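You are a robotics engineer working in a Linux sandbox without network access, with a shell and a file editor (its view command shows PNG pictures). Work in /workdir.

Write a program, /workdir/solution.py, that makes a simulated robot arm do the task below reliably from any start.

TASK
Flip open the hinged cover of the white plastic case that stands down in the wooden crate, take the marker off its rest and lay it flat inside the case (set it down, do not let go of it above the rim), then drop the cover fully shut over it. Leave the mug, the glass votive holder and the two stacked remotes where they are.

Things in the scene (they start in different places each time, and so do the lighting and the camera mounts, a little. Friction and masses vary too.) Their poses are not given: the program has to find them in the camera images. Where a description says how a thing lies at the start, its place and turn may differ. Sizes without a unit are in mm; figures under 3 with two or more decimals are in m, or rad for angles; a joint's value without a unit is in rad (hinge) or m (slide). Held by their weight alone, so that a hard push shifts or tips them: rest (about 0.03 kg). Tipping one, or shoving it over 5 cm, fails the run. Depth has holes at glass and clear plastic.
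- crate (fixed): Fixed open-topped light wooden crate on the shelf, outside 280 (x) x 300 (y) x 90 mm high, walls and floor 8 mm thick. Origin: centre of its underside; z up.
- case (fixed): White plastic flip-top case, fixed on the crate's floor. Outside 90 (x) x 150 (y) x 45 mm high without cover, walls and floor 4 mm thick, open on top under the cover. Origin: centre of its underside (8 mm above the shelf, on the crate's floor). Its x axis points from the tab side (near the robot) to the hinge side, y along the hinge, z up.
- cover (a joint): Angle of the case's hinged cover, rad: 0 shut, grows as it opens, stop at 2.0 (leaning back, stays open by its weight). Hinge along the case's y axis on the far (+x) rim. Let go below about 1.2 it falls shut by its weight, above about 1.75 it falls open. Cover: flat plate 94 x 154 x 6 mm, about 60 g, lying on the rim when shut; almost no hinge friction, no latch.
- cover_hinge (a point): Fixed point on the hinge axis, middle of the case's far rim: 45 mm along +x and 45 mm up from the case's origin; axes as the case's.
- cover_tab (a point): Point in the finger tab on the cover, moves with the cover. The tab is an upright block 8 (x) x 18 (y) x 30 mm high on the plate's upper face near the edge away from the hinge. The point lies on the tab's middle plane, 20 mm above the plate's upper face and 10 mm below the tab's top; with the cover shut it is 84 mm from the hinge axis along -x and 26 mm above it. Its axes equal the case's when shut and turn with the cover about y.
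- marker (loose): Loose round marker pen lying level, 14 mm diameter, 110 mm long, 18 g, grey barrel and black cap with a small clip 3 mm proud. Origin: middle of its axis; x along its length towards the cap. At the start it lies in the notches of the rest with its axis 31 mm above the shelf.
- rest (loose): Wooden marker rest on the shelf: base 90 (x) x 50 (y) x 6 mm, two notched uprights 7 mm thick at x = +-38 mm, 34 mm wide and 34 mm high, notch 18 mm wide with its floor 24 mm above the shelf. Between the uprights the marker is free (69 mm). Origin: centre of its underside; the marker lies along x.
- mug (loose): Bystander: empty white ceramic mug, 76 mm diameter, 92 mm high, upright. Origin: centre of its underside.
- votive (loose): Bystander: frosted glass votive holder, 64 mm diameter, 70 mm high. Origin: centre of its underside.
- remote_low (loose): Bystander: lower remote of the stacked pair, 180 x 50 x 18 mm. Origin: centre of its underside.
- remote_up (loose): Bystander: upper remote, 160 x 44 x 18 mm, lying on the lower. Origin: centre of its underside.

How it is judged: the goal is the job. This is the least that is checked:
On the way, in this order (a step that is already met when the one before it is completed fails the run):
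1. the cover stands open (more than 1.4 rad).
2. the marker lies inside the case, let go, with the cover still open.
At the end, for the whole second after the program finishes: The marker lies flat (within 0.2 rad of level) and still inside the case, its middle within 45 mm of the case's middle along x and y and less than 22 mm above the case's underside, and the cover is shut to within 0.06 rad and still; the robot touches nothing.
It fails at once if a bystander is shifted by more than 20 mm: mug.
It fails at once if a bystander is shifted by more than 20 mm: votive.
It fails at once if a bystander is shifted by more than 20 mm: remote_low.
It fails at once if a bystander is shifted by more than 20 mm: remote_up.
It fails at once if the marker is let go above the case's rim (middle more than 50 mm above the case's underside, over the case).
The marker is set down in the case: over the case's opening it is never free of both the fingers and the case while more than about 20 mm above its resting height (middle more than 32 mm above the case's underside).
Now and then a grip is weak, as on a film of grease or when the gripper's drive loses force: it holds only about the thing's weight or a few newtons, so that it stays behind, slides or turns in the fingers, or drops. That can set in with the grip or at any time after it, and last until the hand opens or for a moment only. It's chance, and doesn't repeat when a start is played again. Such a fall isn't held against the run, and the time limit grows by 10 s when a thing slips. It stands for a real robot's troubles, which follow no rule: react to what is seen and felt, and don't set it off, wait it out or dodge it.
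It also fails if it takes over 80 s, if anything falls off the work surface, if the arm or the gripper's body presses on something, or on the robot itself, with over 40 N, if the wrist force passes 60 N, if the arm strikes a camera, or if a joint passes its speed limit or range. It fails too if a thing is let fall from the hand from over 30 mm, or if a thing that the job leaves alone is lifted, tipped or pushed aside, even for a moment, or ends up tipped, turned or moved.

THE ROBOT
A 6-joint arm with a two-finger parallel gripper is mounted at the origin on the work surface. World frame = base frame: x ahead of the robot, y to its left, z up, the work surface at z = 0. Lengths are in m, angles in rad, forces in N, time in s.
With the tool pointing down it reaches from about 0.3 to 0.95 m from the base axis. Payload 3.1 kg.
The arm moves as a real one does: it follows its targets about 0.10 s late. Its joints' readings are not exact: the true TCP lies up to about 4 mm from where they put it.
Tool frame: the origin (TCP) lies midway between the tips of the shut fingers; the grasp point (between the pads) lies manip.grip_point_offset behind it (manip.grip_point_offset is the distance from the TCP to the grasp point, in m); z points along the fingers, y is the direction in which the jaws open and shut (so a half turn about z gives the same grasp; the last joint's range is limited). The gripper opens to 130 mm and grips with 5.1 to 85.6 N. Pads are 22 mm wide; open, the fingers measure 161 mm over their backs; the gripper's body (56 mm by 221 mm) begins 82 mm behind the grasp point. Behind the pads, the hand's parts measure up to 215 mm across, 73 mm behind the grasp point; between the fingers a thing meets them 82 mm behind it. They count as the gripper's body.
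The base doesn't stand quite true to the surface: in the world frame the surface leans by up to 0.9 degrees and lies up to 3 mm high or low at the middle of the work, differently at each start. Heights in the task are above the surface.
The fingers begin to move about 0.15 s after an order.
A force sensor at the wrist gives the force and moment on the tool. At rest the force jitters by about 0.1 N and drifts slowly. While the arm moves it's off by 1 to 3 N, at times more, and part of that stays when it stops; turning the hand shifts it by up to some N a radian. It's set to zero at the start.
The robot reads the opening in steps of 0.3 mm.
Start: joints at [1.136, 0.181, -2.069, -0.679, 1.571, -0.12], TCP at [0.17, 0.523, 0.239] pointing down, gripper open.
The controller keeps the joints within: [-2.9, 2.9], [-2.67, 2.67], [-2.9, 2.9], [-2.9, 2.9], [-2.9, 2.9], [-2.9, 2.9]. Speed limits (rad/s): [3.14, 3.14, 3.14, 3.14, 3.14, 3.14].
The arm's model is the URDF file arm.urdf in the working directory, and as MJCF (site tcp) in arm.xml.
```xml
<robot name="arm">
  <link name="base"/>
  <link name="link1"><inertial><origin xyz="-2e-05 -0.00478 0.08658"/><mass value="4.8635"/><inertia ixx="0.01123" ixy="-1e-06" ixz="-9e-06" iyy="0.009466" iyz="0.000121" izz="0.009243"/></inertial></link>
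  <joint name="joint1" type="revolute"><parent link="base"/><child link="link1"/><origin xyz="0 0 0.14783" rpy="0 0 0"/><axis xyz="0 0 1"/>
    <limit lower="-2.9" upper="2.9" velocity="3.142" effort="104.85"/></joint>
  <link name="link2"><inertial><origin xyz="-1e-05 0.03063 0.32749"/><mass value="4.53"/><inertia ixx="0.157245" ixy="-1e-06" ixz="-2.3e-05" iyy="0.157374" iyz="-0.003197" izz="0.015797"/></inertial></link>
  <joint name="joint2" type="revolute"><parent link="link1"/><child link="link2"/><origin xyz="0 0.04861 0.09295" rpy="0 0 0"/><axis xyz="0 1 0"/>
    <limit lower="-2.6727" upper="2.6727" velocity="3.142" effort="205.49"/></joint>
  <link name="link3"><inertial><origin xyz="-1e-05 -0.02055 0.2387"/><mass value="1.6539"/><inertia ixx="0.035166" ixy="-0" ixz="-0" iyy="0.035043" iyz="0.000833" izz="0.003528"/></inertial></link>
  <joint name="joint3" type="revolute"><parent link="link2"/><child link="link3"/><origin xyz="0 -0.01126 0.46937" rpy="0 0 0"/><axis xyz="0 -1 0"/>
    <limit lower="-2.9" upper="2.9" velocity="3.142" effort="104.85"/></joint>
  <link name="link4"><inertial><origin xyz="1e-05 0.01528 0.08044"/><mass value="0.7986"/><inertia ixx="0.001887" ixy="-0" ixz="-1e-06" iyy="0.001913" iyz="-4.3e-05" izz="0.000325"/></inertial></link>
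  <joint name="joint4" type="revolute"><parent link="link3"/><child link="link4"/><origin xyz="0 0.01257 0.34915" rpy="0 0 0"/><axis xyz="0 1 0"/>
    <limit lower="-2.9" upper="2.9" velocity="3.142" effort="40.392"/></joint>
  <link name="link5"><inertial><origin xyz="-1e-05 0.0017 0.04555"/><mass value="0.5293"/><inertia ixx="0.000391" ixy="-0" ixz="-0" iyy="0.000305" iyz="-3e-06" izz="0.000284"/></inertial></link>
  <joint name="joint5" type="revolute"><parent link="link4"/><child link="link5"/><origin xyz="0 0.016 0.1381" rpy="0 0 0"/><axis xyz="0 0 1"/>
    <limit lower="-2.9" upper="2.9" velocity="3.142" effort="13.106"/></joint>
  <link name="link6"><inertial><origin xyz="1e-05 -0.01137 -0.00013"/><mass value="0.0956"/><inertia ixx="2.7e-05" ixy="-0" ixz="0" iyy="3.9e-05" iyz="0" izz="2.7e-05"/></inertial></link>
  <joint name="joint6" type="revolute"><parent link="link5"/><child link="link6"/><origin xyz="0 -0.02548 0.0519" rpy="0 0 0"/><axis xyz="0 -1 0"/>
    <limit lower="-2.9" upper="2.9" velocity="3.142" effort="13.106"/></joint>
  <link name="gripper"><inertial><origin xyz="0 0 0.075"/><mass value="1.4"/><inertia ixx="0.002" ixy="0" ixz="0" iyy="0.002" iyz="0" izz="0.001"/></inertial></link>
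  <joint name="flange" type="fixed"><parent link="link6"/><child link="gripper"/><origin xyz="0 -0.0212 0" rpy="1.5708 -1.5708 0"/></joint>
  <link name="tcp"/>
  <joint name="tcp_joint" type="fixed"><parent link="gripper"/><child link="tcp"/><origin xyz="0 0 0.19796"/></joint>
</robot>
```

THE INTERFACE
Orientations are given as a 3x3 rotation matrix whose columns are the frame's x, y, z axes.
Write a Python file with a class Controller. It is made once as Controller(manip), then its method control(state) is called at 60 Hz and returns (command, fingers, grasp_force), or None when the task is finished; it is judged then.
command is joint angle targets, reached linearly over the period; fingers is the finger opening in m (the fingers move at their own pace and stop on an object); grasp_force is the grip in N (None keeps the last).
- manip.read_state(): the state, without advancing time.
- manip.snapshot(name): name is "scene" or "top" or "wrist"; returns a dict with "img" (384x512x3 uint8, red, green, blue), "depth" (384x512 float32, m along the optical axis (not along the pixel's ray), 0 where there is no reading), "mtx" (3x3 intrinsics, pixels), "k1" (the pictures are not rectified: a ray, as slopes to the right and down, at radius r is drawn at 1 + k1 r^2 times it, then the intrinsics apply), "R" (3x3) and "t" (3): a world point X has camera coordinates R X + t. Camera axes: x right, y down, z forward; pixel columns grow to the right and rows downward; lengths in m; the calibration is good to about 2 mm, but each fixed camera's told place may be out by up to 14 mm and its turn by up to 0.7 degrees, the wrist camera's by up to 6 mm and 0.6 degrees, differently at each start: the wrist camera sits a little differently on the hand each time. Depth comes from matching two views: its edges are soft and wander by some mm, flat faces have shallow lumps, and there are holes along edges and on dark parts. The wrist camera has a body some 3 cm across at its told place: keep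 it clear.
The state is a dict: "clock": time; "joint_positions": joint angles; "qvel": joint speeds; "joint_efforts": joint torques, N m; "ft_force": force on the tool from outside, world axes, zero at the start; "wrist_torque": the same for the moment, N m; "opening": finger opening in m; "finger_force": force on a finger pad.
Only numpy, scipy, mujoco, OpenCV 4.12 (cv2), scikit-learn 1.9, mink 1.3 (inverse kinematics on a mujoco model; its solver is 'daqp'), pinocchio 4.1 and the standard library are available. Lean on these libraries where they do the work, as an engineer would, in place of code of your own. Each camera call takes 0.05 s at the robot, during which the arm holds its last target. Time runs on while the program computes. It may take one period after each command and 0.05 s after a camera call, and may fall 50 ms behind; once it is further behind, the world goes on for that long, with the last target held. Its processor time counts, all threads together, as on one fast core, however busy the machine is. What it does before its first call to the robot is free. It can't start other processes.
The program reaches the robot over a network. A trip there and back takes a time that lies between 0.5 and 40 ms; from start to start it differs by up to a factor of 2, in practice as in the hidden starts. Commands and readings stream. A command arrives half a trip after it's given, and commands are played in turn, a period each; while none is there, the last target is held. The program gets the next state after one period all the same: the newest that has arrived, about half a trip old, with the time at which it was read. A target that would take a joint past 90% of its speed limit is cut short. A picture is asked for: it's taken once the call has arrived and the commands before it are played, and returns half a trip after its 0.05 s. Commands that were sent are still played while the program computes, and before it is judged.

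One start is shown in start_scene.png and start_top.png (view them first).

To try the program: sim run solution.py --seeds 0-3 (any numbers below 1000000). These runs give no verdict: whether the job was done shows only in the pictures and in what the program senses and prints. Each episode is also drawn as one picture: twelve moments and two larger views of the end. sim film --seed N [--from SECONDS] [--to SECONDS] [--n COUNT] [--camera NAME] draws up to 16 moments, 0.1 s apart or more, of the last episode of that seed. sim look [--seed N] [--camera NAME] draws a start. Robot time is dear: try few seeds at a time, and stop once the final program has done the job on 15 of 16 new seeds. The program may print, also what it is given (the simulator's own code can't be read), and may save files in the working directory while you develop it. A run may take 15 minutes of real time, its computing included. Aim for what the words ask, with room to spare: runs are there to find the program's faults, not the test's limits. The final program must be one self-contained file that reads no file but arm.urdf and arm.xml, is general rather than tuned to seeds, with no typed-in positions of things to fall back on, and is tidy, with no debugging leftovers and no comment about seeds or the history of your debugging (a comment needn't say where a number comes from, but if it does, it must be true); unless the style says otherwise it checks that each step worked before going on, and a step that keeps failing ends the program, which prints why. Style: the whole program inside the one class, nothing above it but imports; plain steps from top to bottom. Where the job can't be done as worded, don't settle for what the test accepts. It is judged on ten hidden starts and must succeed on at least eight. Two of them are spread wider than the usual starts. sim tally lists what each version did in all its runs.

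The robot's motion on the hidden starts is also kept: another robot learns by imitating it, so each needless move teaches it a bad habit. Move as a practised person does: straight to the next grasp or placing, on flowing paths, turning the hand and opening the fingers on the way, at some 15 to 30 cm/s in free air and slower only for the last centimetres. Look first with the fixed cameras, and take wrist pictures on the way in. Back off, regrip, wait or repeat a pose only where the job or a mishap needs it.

View /workdir/start_scene.png

View /workdir/start_top.png

```bash
cd /workdir; ls -la; cat arm.xml; sim --help; nproc
```

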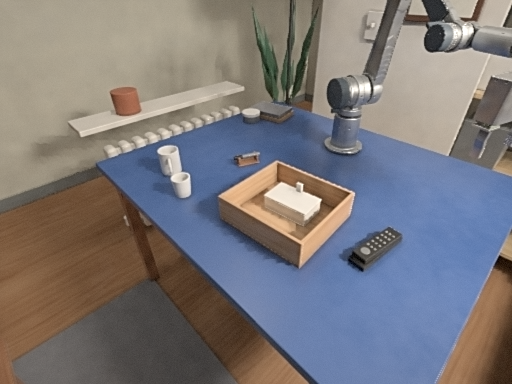

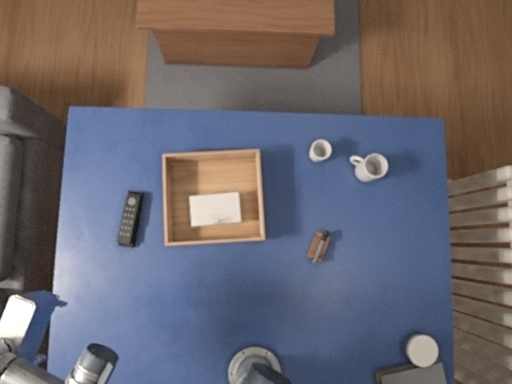

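```text
total 540
drwxr-xr-x  3 agent agent   4096 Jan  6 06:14 .
drwxr-xr-x 23 root  root    4096 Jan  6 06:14 ..
-rw-r--r--  1 agent agent   3044 Jan  1  1970 arm.urdf
-rw-r--r--  1 agent agent   2080 Jan  1  1970 arm.xml
drwxr-xr-x  2 agent agent   4096 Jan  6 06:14 pics
-rw-r--r--  1 agent agent 272570 Jan  1  1970 start_scene.png
-rw-r--r--  1 agent agent 257065 Jan  1  1970 start_top.png
<mujoco model="arm">
  <compiler angle="radian" eulerseq="XYZ"/>
  <worldbody>
    <body name="link1" pos="0 0 0.14783" euler="0 0 0">
      <joint name="joint1" axis="0 0 1" range="-2.9 2.9" armature="0.55"/>
      <inertial pos="-2e-05 -0.00478 0.08658" mass="4.8635" fullinertia="0.01123 0.009466 0.009243 -1e-06 -9e-06 0.000121"/>
      <body name="link2" pos="0 0.04861 0.09295" euler="0 0 0">
        <joint name="joint2" axis="0 1 0" range="-2.6727 2.6727" armature="1.2"/>
        <inertial pos="-1e-05 0.03063 0.32749" mass="4.53" fullinertia="0.157245 0.157374 0.015797 -1e-06 -2.3e-05 -0.003197"/>
        <body name="link3" pos="0 -0.01126 0.46937" euler="0 0 0">
          <joint name="joint3" axis="0 -1 0" range="-2.9 2.9" armature="0.336"/>
          <inertial pos="-1e-05 -0.02055 0.2387" mass="1.6539" fullinertia="0.035166 0.035043 0.003528 -0 -0 0.000833"/>
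          <body name="link4" pos="0 0.01257 0.34915" euler="0 0 0">
            <joint name="joint4" axis="0 1 0" range="-2.9 2.9" armature="0.0649"/>
            <inertial pos="1e-05 0.01528 0.08044" mass="0.7986" fullinertia="0.001887 0.001913 0.000325 -0 -1e-06 -4.3e-05"/>
            <body name="link5" pos="0 0.016 0.1381" euler="0 0 0">
              <joint name="joint5" axis="0 0 1" range="-2.9 2.9" armature="0.021"/>
              <inertial pos="-1e-05 0.0017 0.04555" mass="0.5293" fullinertia="0.000391 0.000305 0.000284 -0 -0 -3e-06"/>
              <body name="link6" pos="0 -0.02548 0.0519" euler="0 0 0">
                <joint name="joint6" axis="0 -1 0" range="-2.9 2.9" armature="0.0128"/>
                <inertial pos="1e-05 -0.01137 -0.00013" mass="0.0956" fullinertia="2.7e-05 3.9e-05 2.7e-05 -0 0 0"/>
                <body name="gripper" pos="0 -0.0212 0" euler="1.5708 -1.5708 0">
                  <inertial pos="0 0 0.075" mass="1.4" diaginertia="0.002 0.002 0.001"/>
                  <site name="tcp" pos="0 0 0.19796"/>
                </body>
              </body>
            </body>
          </body>
        </body>
      </body>
    </body>
  </worldbody>
</mujoco>usage: sim [-h] {run,look,film,tally} ...

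positional arguments:
  {run,look,film,tally}

options:
  -h, --help            show this help message and exit
4
```

```bash
cd /workdir; for c in run look film tally; do sim $c --help; done; ls pics; sim tally; for s in 1 2 3 4 5 6; do sim look --seed $s --camera top; done; ls pics
```

```text
usage: sim run [-h] [--seeds SEEDS] [--film] program

positional arguments:
  program

options:
  -h, --help     show this help message and exit
  --seeds SEEDS
  --film
usage: sim look [-h] [--seed SEED] [--camera CAMERA]

options:
  -h, --help       show this help message and exit
  --seed SEED
  --camera CAMERA
usage: sim film [-h] [--seed SEED] [--from START] [--to STOP] [--n N]
                [--camera CAMERA]

options:
  -h, --help       show this help message and exit
  --seed SEED
  --from START
  --to STOP
  --n N
  --camera CAMERA
usage: sim tally [-h] [program]

positional arguments:
  program

options:
  -h, --help  show this help message and exit
no runs yet
picture: /workdir/pics/look_1.png
picture: /workdir/pics/look_2.png
picture: /workdir/pics/look_3.png
picture: /workdir/pics/look_4.png
picture: /workdir/pics/look_5.png
picture: /workdir/pics/look_6.png
look_1.png
look_2.png
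look_3.png
look_4.png
look_5.png
look_6.png
```

```bash
cd /workdir; for s in 7 8 9 10 11 12; do sim look --seed $s --camera top; done; python -c "
import cv2,numpy as np
I=[cv2.imread(f'pics/look_{i}.png') for i in range(1,13)]
print(I[0].shape)
cv2.imwrite('m.png',np.vstack([np.hstack(I[i:i+3]) for i in range(0,12,3)]))"
```

View /workdir/m.png

```text
picture: /workdir/pics/look_7.png
picture: /workdir/pics/look_8.png
picture: /workdir/pics/look_9.png
picture: /workdir/pics/look_10.png
picture: /workdir/pics/look_11.png
picture: /workdir/pics/look_12.png
(384, 512, 3)
```

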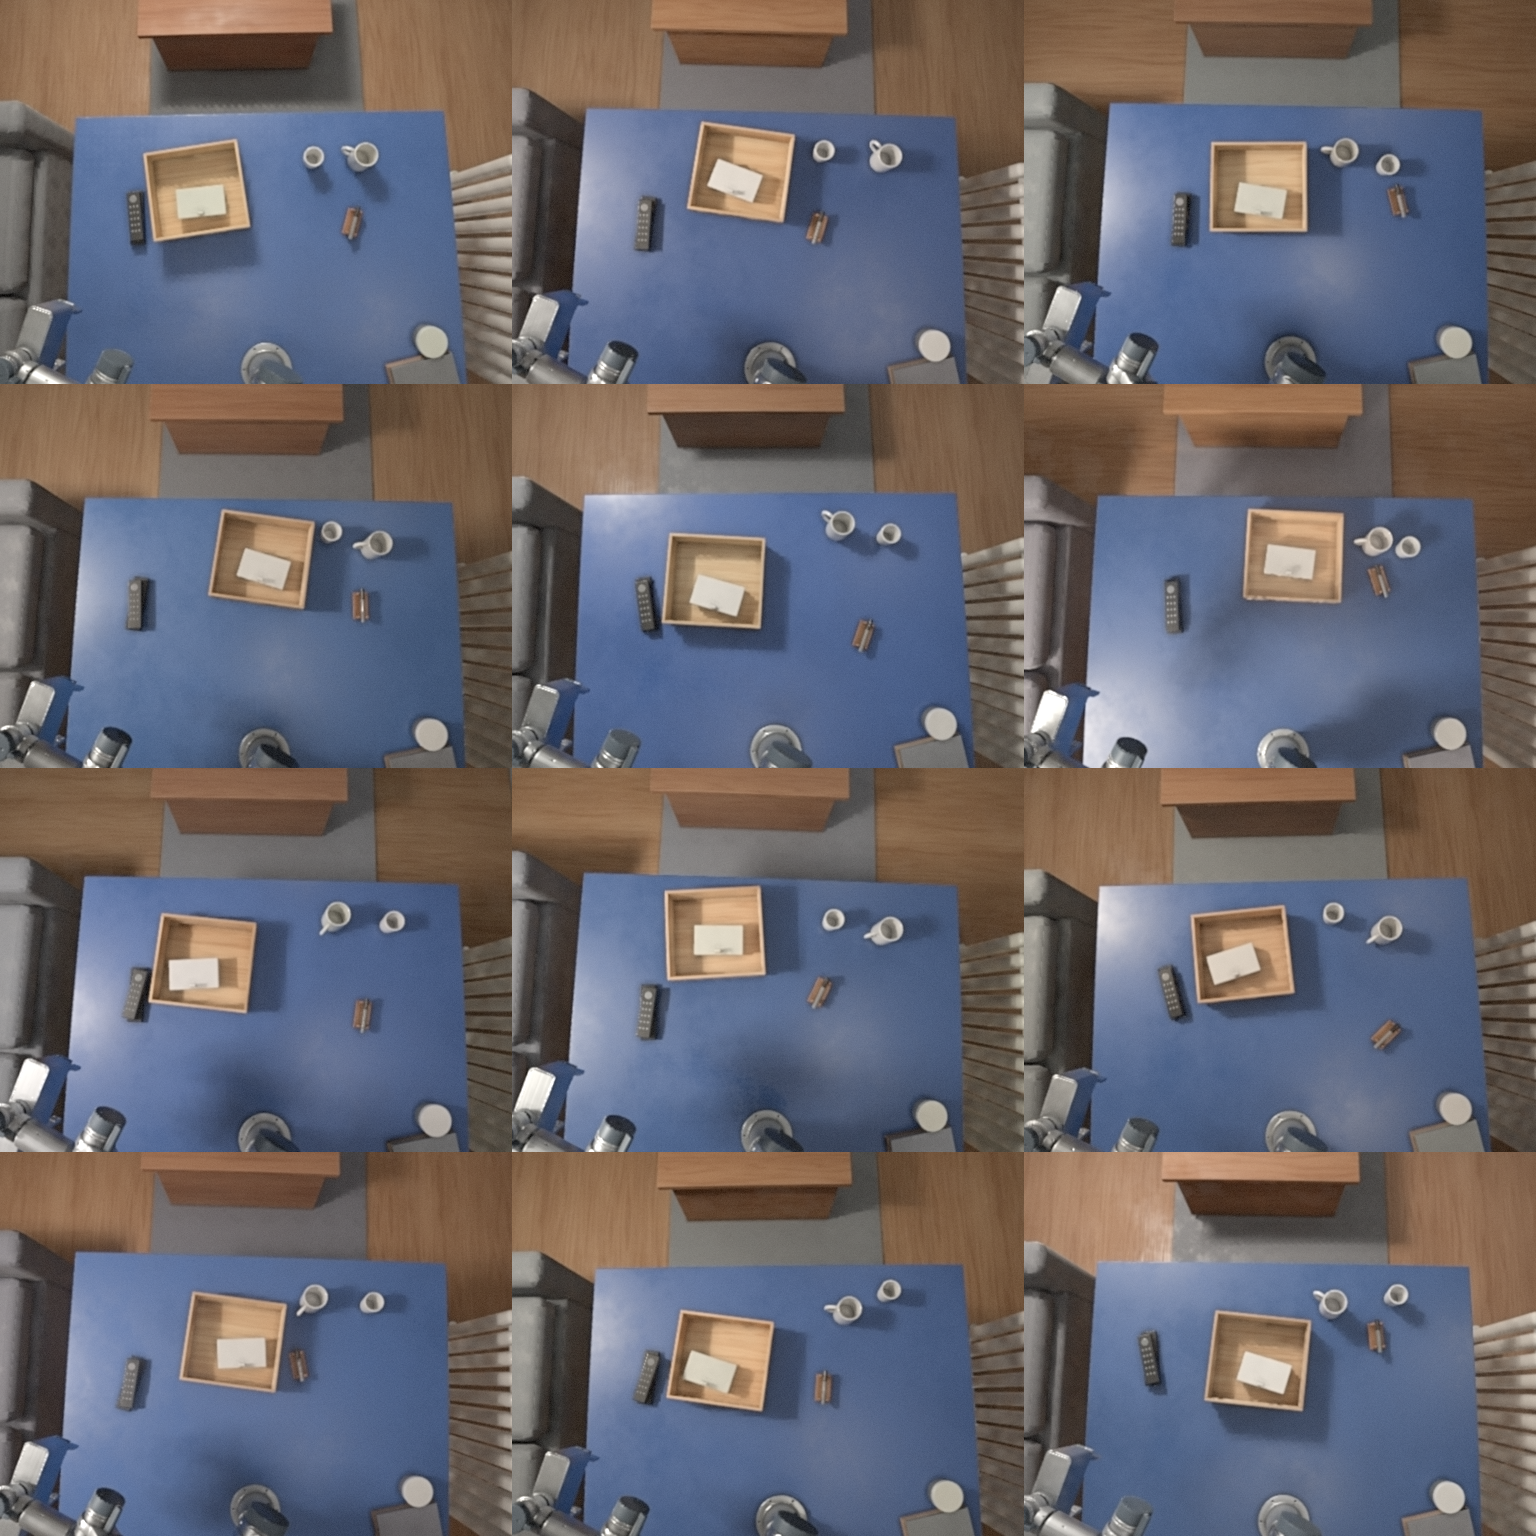

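```bash
cd /workdir; mkdir -p dev data; cat > dev/probe0.py <<'E'
import numpy as np, pickle, time
class Controller:
    def __init__(s,m):
        s.m=m; print([a for a in dir(m) if not a.startswith('_')], m.grip_point_offset)
        d={n:m.snapshot(n) for n in ('top','scene','wrist')}; d['st']=m.read_state()
        print(d['st']); print({n:{k:v for k,v in d[n].items() if k not in('img','depth')} for n in ('top','scene','wrist')})
        pickle.dump(d,open('data/p0_%d.pkl'%(time.time()*1000),'wb'))
    def control(s,st): return None
E
sim run dev/probe0.py --seeds 0; ls data pics; sim look --seed 0 --camera wrist
```

```text
seed 0: ran (1.51 s)
  peaks (forces smoothed over 0.04 s; joint_speed as a share of its limit): {'wrist_N': 0.02, 'joint_speed': 0.0}
  printed:
    ['IKError', 'grip_point_offset', 'read_state', 'snapshot'] 0.0115
    {'clock': 0.2, 'joint_positions': array([ 1.13594036,  0.18082065, -2.06933207, -0.67671088,  1.57318812,
           -0.12007553]), 'qvel': array([-0.00335908,  0.00200879,  0.00256199,  0.0003348 ,  0.00229905,
            0.00255052]), 'joint_efforts': array([ -1.85379425, -26.48167538,  18.48539134,  -4.48485583,
             0.08712893,  -0.06659527]), 'ft_force': array([-0.13950965, -0.00574473, -0.08860844]), 'wrist_torque': array([-0.00030005,  0.00279559,  0.00375946]), 'finger_force': 0.0, 'opening': 0.130304}
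    {'top': {'mtx': array([[368.29924563,   0.        , 253.96448691],
           [  0.        , 368.29924563, 191.93408222],
           [  0.        ,   0.        ,   1.        ]]), 'k1': -0.043856890109255614, 'R': array([[-0.01302124, -0.99989077, -0.00699206],
           [-0.99263308,  0.01376848, -0.12037442],
           [ 0.12045754,  0.00537312, -0.99270394]]), 't': array([0.02864459, 0.56980509, 1.15301256])}, 'scene': {'mtx': array([[290.34657848,   0.        , 258.28491242],
           [  0.        , 290.34657848, 189.40085112],
           [  0.        ,   0.        ,   1.        ]]), 'k1': -0.0003627697717151069, 'R': array([[-0.7225545 ,  0.69101357,  0.0203774 ],
           [ 0.41155089,  0.45364597, -0.79046265],
           [-0.55546454, -0.562766  , -0.61217119]]), 't': array([ 0.36566968, -0.18179894,  1.31772506])}, 'wrist': {'mtx': array([[348.00020991,   0.        , 254.39045623],
           [  0.        , 348.00020991, 185.74104321],
           [  0.        ,   0.        ,   1.        ]]), 'k1': -0.08465829314998237, 'R': array([[ 0.95067247, -0.31018416, -0.00276321],
           [-0.29941195, -0.91991276,  0.25320546],
           [-0.08108223, -0.23988812, -0.96740858]]), 't': array([-0.01027105,  0.49797214,  0.55958068])}}
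1 run
data:
p0_1799216235732.pkl

pics:
look_1.png
look_10.png
look_11.png
look_12.png
look_2.png
look_3.png
look_4.png
look_5.png
look_6.png
look_7.png
look_8.png
look_9.png
picture: /workdir/pics/look_13.png
```

View /workdir/pics/look_13.png

```bash
cd /workdir; cat > dev/u.py <<'E'
import numpy as np, mujoco, cv2, pickle, glob
M=mujoco.MjModel.from_xml_path('/workdir/arm.xml'); D=mujoco.MjData(M)
def fk(q):
    D.qpos[:]=q; mujoco.mj_kinematics(M,D); return D.site_xpos[0].copy(), D.site_xmat[0].reshape(3,3).copy()
def cloud(s):
    v,u=np.mgrid[:384,:512]; K=s['mtx']
    xd=np.stack([(u-K[0,2])/K[0,0],(v-K[1,2])/K[1,1]],-1); x=xd.copy()
    for _ in range(6): x=xd/(1+s['k1']*(x**2).sum(-1,keepdims=True))
    P=np.concatenate([x,np.ones((384,512,1))],-1)*s['depth'][...,None]
    return (P-s['t'])@s['R']
def hm(z,lo,hi,ok):
    c=cv2.applyColorMap(np.clip((z-lo)/(hi-lo)*255,0,255).astype(np.uint8),cv2.COLORMAP_TURBO); c[~ok]=0; return c
E
python -c "
import sys; sys.path.insert(0,'dev')
from u import *
np.set_printoptions(precision=4,suppress=True)
d=pickle.load(open(glob.glob('data/p0*')[0],'rb'))
p,R=fk(d['st']['joint_positions']);print(p,R)
w=d['wrist'];c=-w['R'].T@w['t'];print(R.T@(c-p)); print(R.T@w['R'].T)
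for n in ('top','scene'): print(-d[n]['R'].T@d[n]['t'])
o=[]
for n in ('top','scene'):
  s=d[n];P=cloud(s);o.append(np.hstack([s['img'][...,::-1],hm(P[...,2],-.02,.12,s['depth']>0)]))
cv2.imwrite('m.png',cv2.resize(np.vstack(o),None,fx=1.7,fy=1.7,interpolation=cv2.INTER_NEAREST))
"; python -c "import matplotlib"
```

View /workdir/m.png

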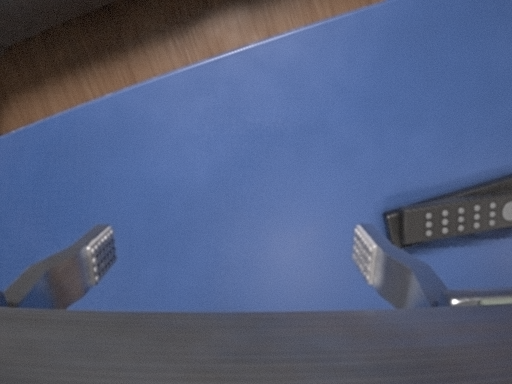

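```text
[0.1694 0.5227 0.238 ] [[ 0.3096  0.9509 -0.0033]
 [ 0.9509 -0.3096 -0.0014]
 [-0.0023 -0.0027 -1.    ]]
[ 0.0736  0.012  -0.1774]
[[-0.0006 -0.968  -0.2509]
 [ 1.     -0.0006 -0.0002]
 [ 0.0001 -0.2509  0.968 ]]
[0.4271 0.0146 1.2134]
[1.071  0.5714 0.6555]
Traceback (most recent call last):
  File "<string>", line 1, in <module>
    import matplotlib
ModuleNotFoundError: No module named 'matplotlib'
```

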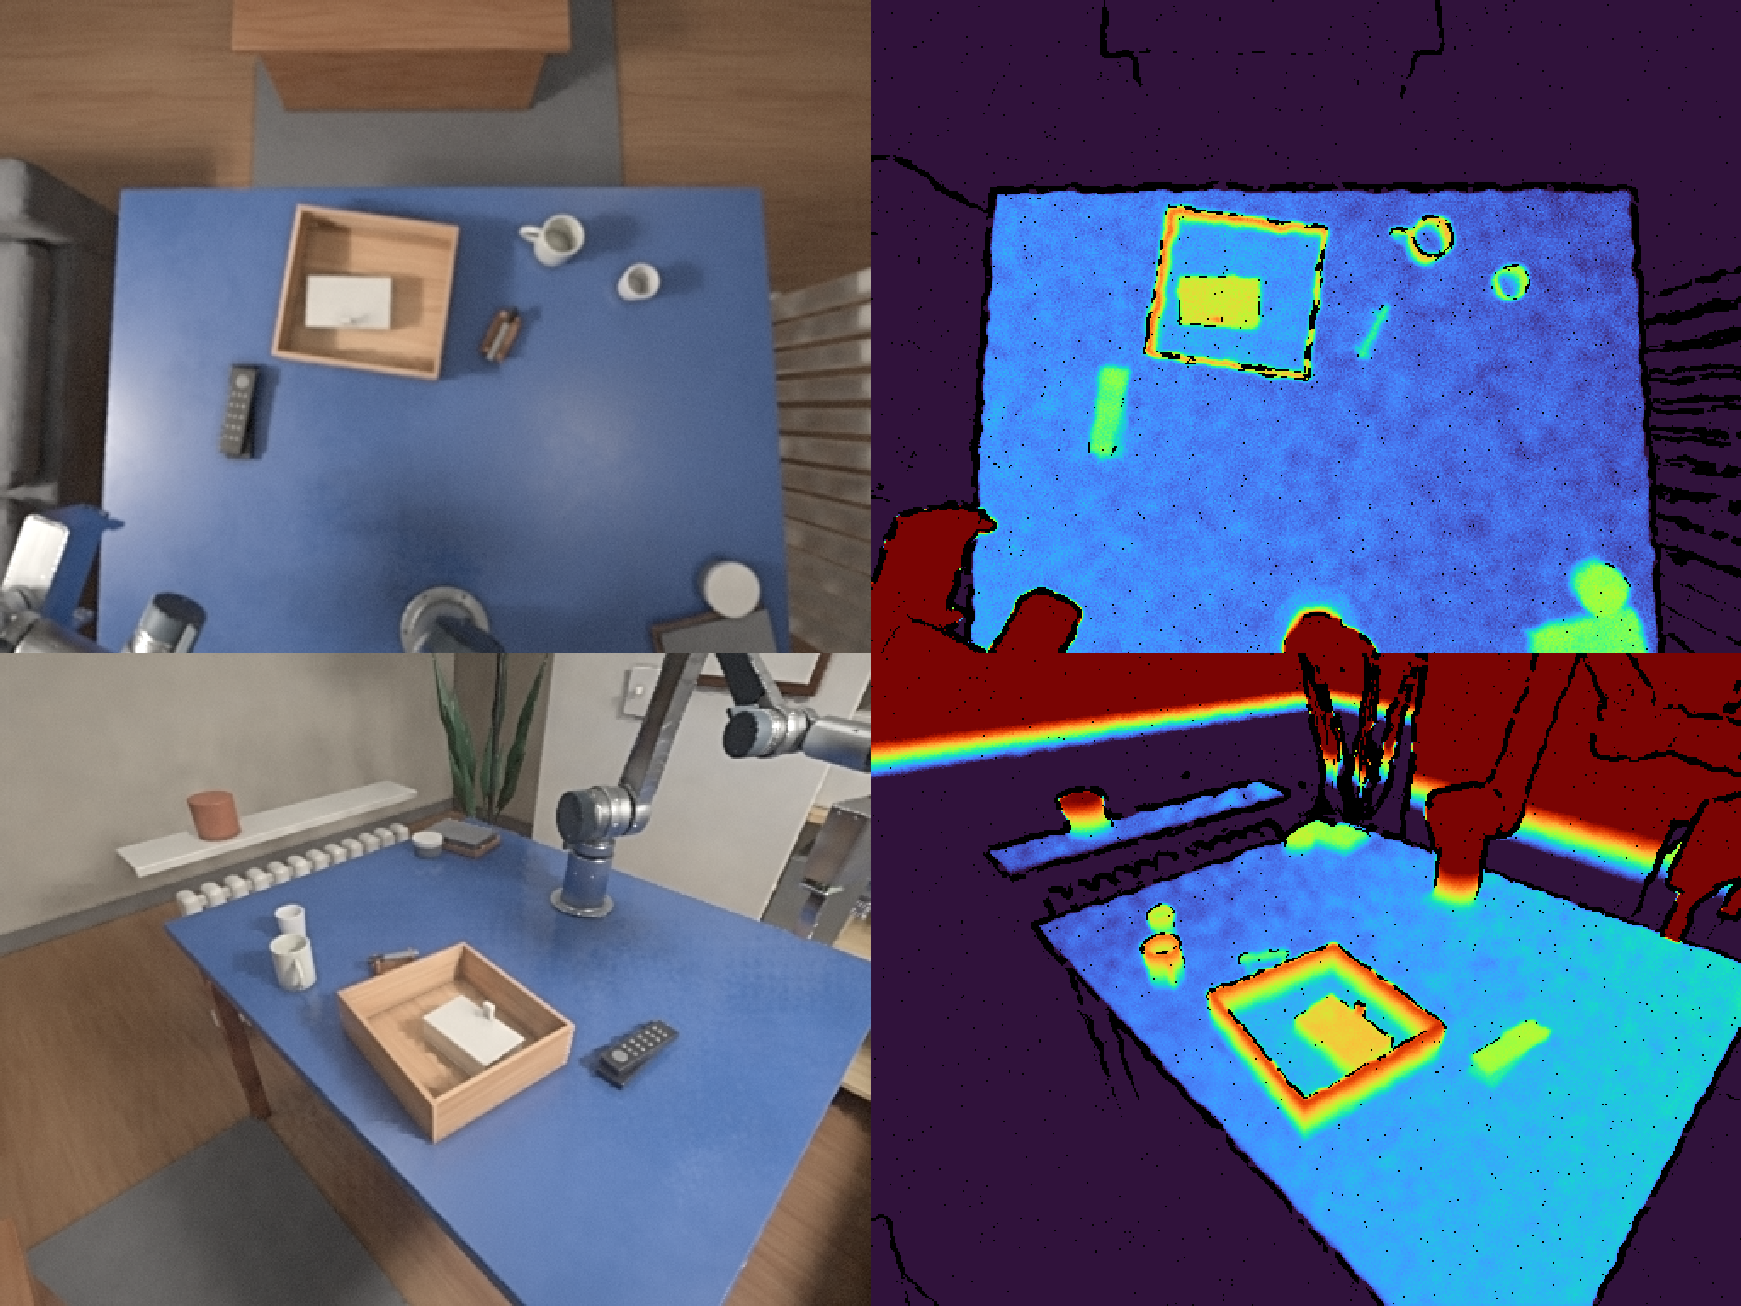

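```bash
cd /workdir; cat > dev/probe1.py <<'E'
import numpy as np, pickle, time, mujoco
from scipy.spatial.transform import Rotation as Ro
class Controller:
    def __init__(s,m):
        s.m=m; s.M=mujoco.MjModel.from_xml_path('arm.xml'); s.D=mujoco.MjData(s.M)
        s.st=m.read_state(); s.q=s.st['joint_positions'].copy(); s.g=s.run(); s.o=.13; s.d={}
    def ik(s,p,R):
        q=s.q.copy(); J=np.zeros((6,6))
        for _ in range(200):
            s.D.qpos[:]=q; mujoco.mj_kinematics(s.M,s.D); mujoco.mj_comPos(s.M,s.D)
            e=np.r_[p-s.D.site_xpos[0],Ro.from_matrix(R@s.D.site_xmat[0].reshape(3,3).T).as_rotvec()]
            if np.abs(e).max()<1e-5:break
            mujoco.mj_jacSite(s.M,s.D,J[:3],J[3:],0); dq=np.linalg.solve(J.T@J+1e-4*np.eye(6),J.T@e); q+=dq*min(1,.2/np.abs(dq).max())
        return q
    def go(s,p,yaw,T=2):
        R=Ro.from_euler('z',yaw).as_matrix()@np.diag([1,-1,-1.]); q1=s.ik(np.array(p),R); q0=s.q.copy()
        for t in np.linspace(0,1,int(T*60)):
            s.q=q0+(q1-q0)*t**3*(10-15*t+6*t*t); yield s.q,s.o,20
        yield from s.w(.4)
    def w(s,T):
        for _ in range(int(T*60)): yield s.q,s.o,20
    def sn(s,k):
        s.d[k]={n:s.m.snapshot(n) for n in ('top','scene','wrist')}; s.d[k]['st']=s.m.read_state()
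    def run(s):
        yield from s.go([.78,.33,.33],np.radians(40)); s.sn('a')
        s.o=.014; L=[]
        for _ in range(120):
            yield s.q,s.o,20; L.append((round(s.st['clock'],2),round(s.st['opening'],4)))
        print(L[::4]); s.sn('b')
        yield from s.go([.78,.33,.33],np.radians(-50),1.5); s.sn('c')
        s.o=.06
        yield from s.go([.50,.2,.2],0); s.sn('d')
        yield from s.go([.52,.12,.14],0,1); s.sn('e')
        yield from s.go([.52,-.14,.16],-.3,1.5); s.sn('f')
        yield from s.go([.53,-.16,.11],-.4,1); s.sn('g')
        pickle.dump(s.d,open('data/p1.pkl','wb'))
    def control(s,st):
        s.st=st; return next(s.g,None)
E
sim run dev/probe1.py --seeds 0
python -c "
import sys; sys.path.insert(0,'dev')
from u import *
d=pickle.load(open('data/p1.pkl','rb'))
cv2.imwrite('m.png',np.vstack([cv2.resize(d[k]['scene']['img'][:250,100:450,::-1],None,fx=2.5,fy=2.5,interpolation=cv2.INTER_CUBIC) for k in 'abc']))
cv2.imwrite('m2.png',np.vstack([np.hstack([d[k]['wrist']['img'][...,::-1],hm(cloud(d[k]['wrist'])[...,2],-.01,.1,d[k]['wrist']['depth']>0)]) for k in 'defg']))
"
```

View /workdir/m.png

View /workdir/m2.png

```text
seed 0: ran (16.14 s)
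  peaks (forces smoothed over 0.04 s; joint_speed as a share of its limit): {'wrist_N': 2.69, 'joint_speed': 0.63}
  printed:
    [(2.62, 0.13), (2.68, 0.13), (2.75, 0.13), (2.82, 0.1234), (2.88, 0.107), (2.95, 0.0878), (3.02, 0.0681), (3.08, 0.0481), (3.15, 0.0282), (3.22, 0.0174), (3.28, 0.0148), (3.35, 0.0143), (3.42, 0.0141), (3.48, 0.0141), (3.55, 0.0141), (3.62, 0.0141), (3.68, 0.0141), (3.75, 0.0141), (3.82, 0.0141), (3.88, 0.0141), (3.95, 0.0141), (4.02, 0.0141), (4.08, 0.0141), (4.15, 0.0141), (4.22, 0.0141), (4.28, 0.0141), (4.35, 0.0141), (4.42, 0.0141), (4.48, 0.0141), (4.55, 0.0141)]
seed 0 drawn, picture: /workdir/pics/film_2_0.png
1 run
```

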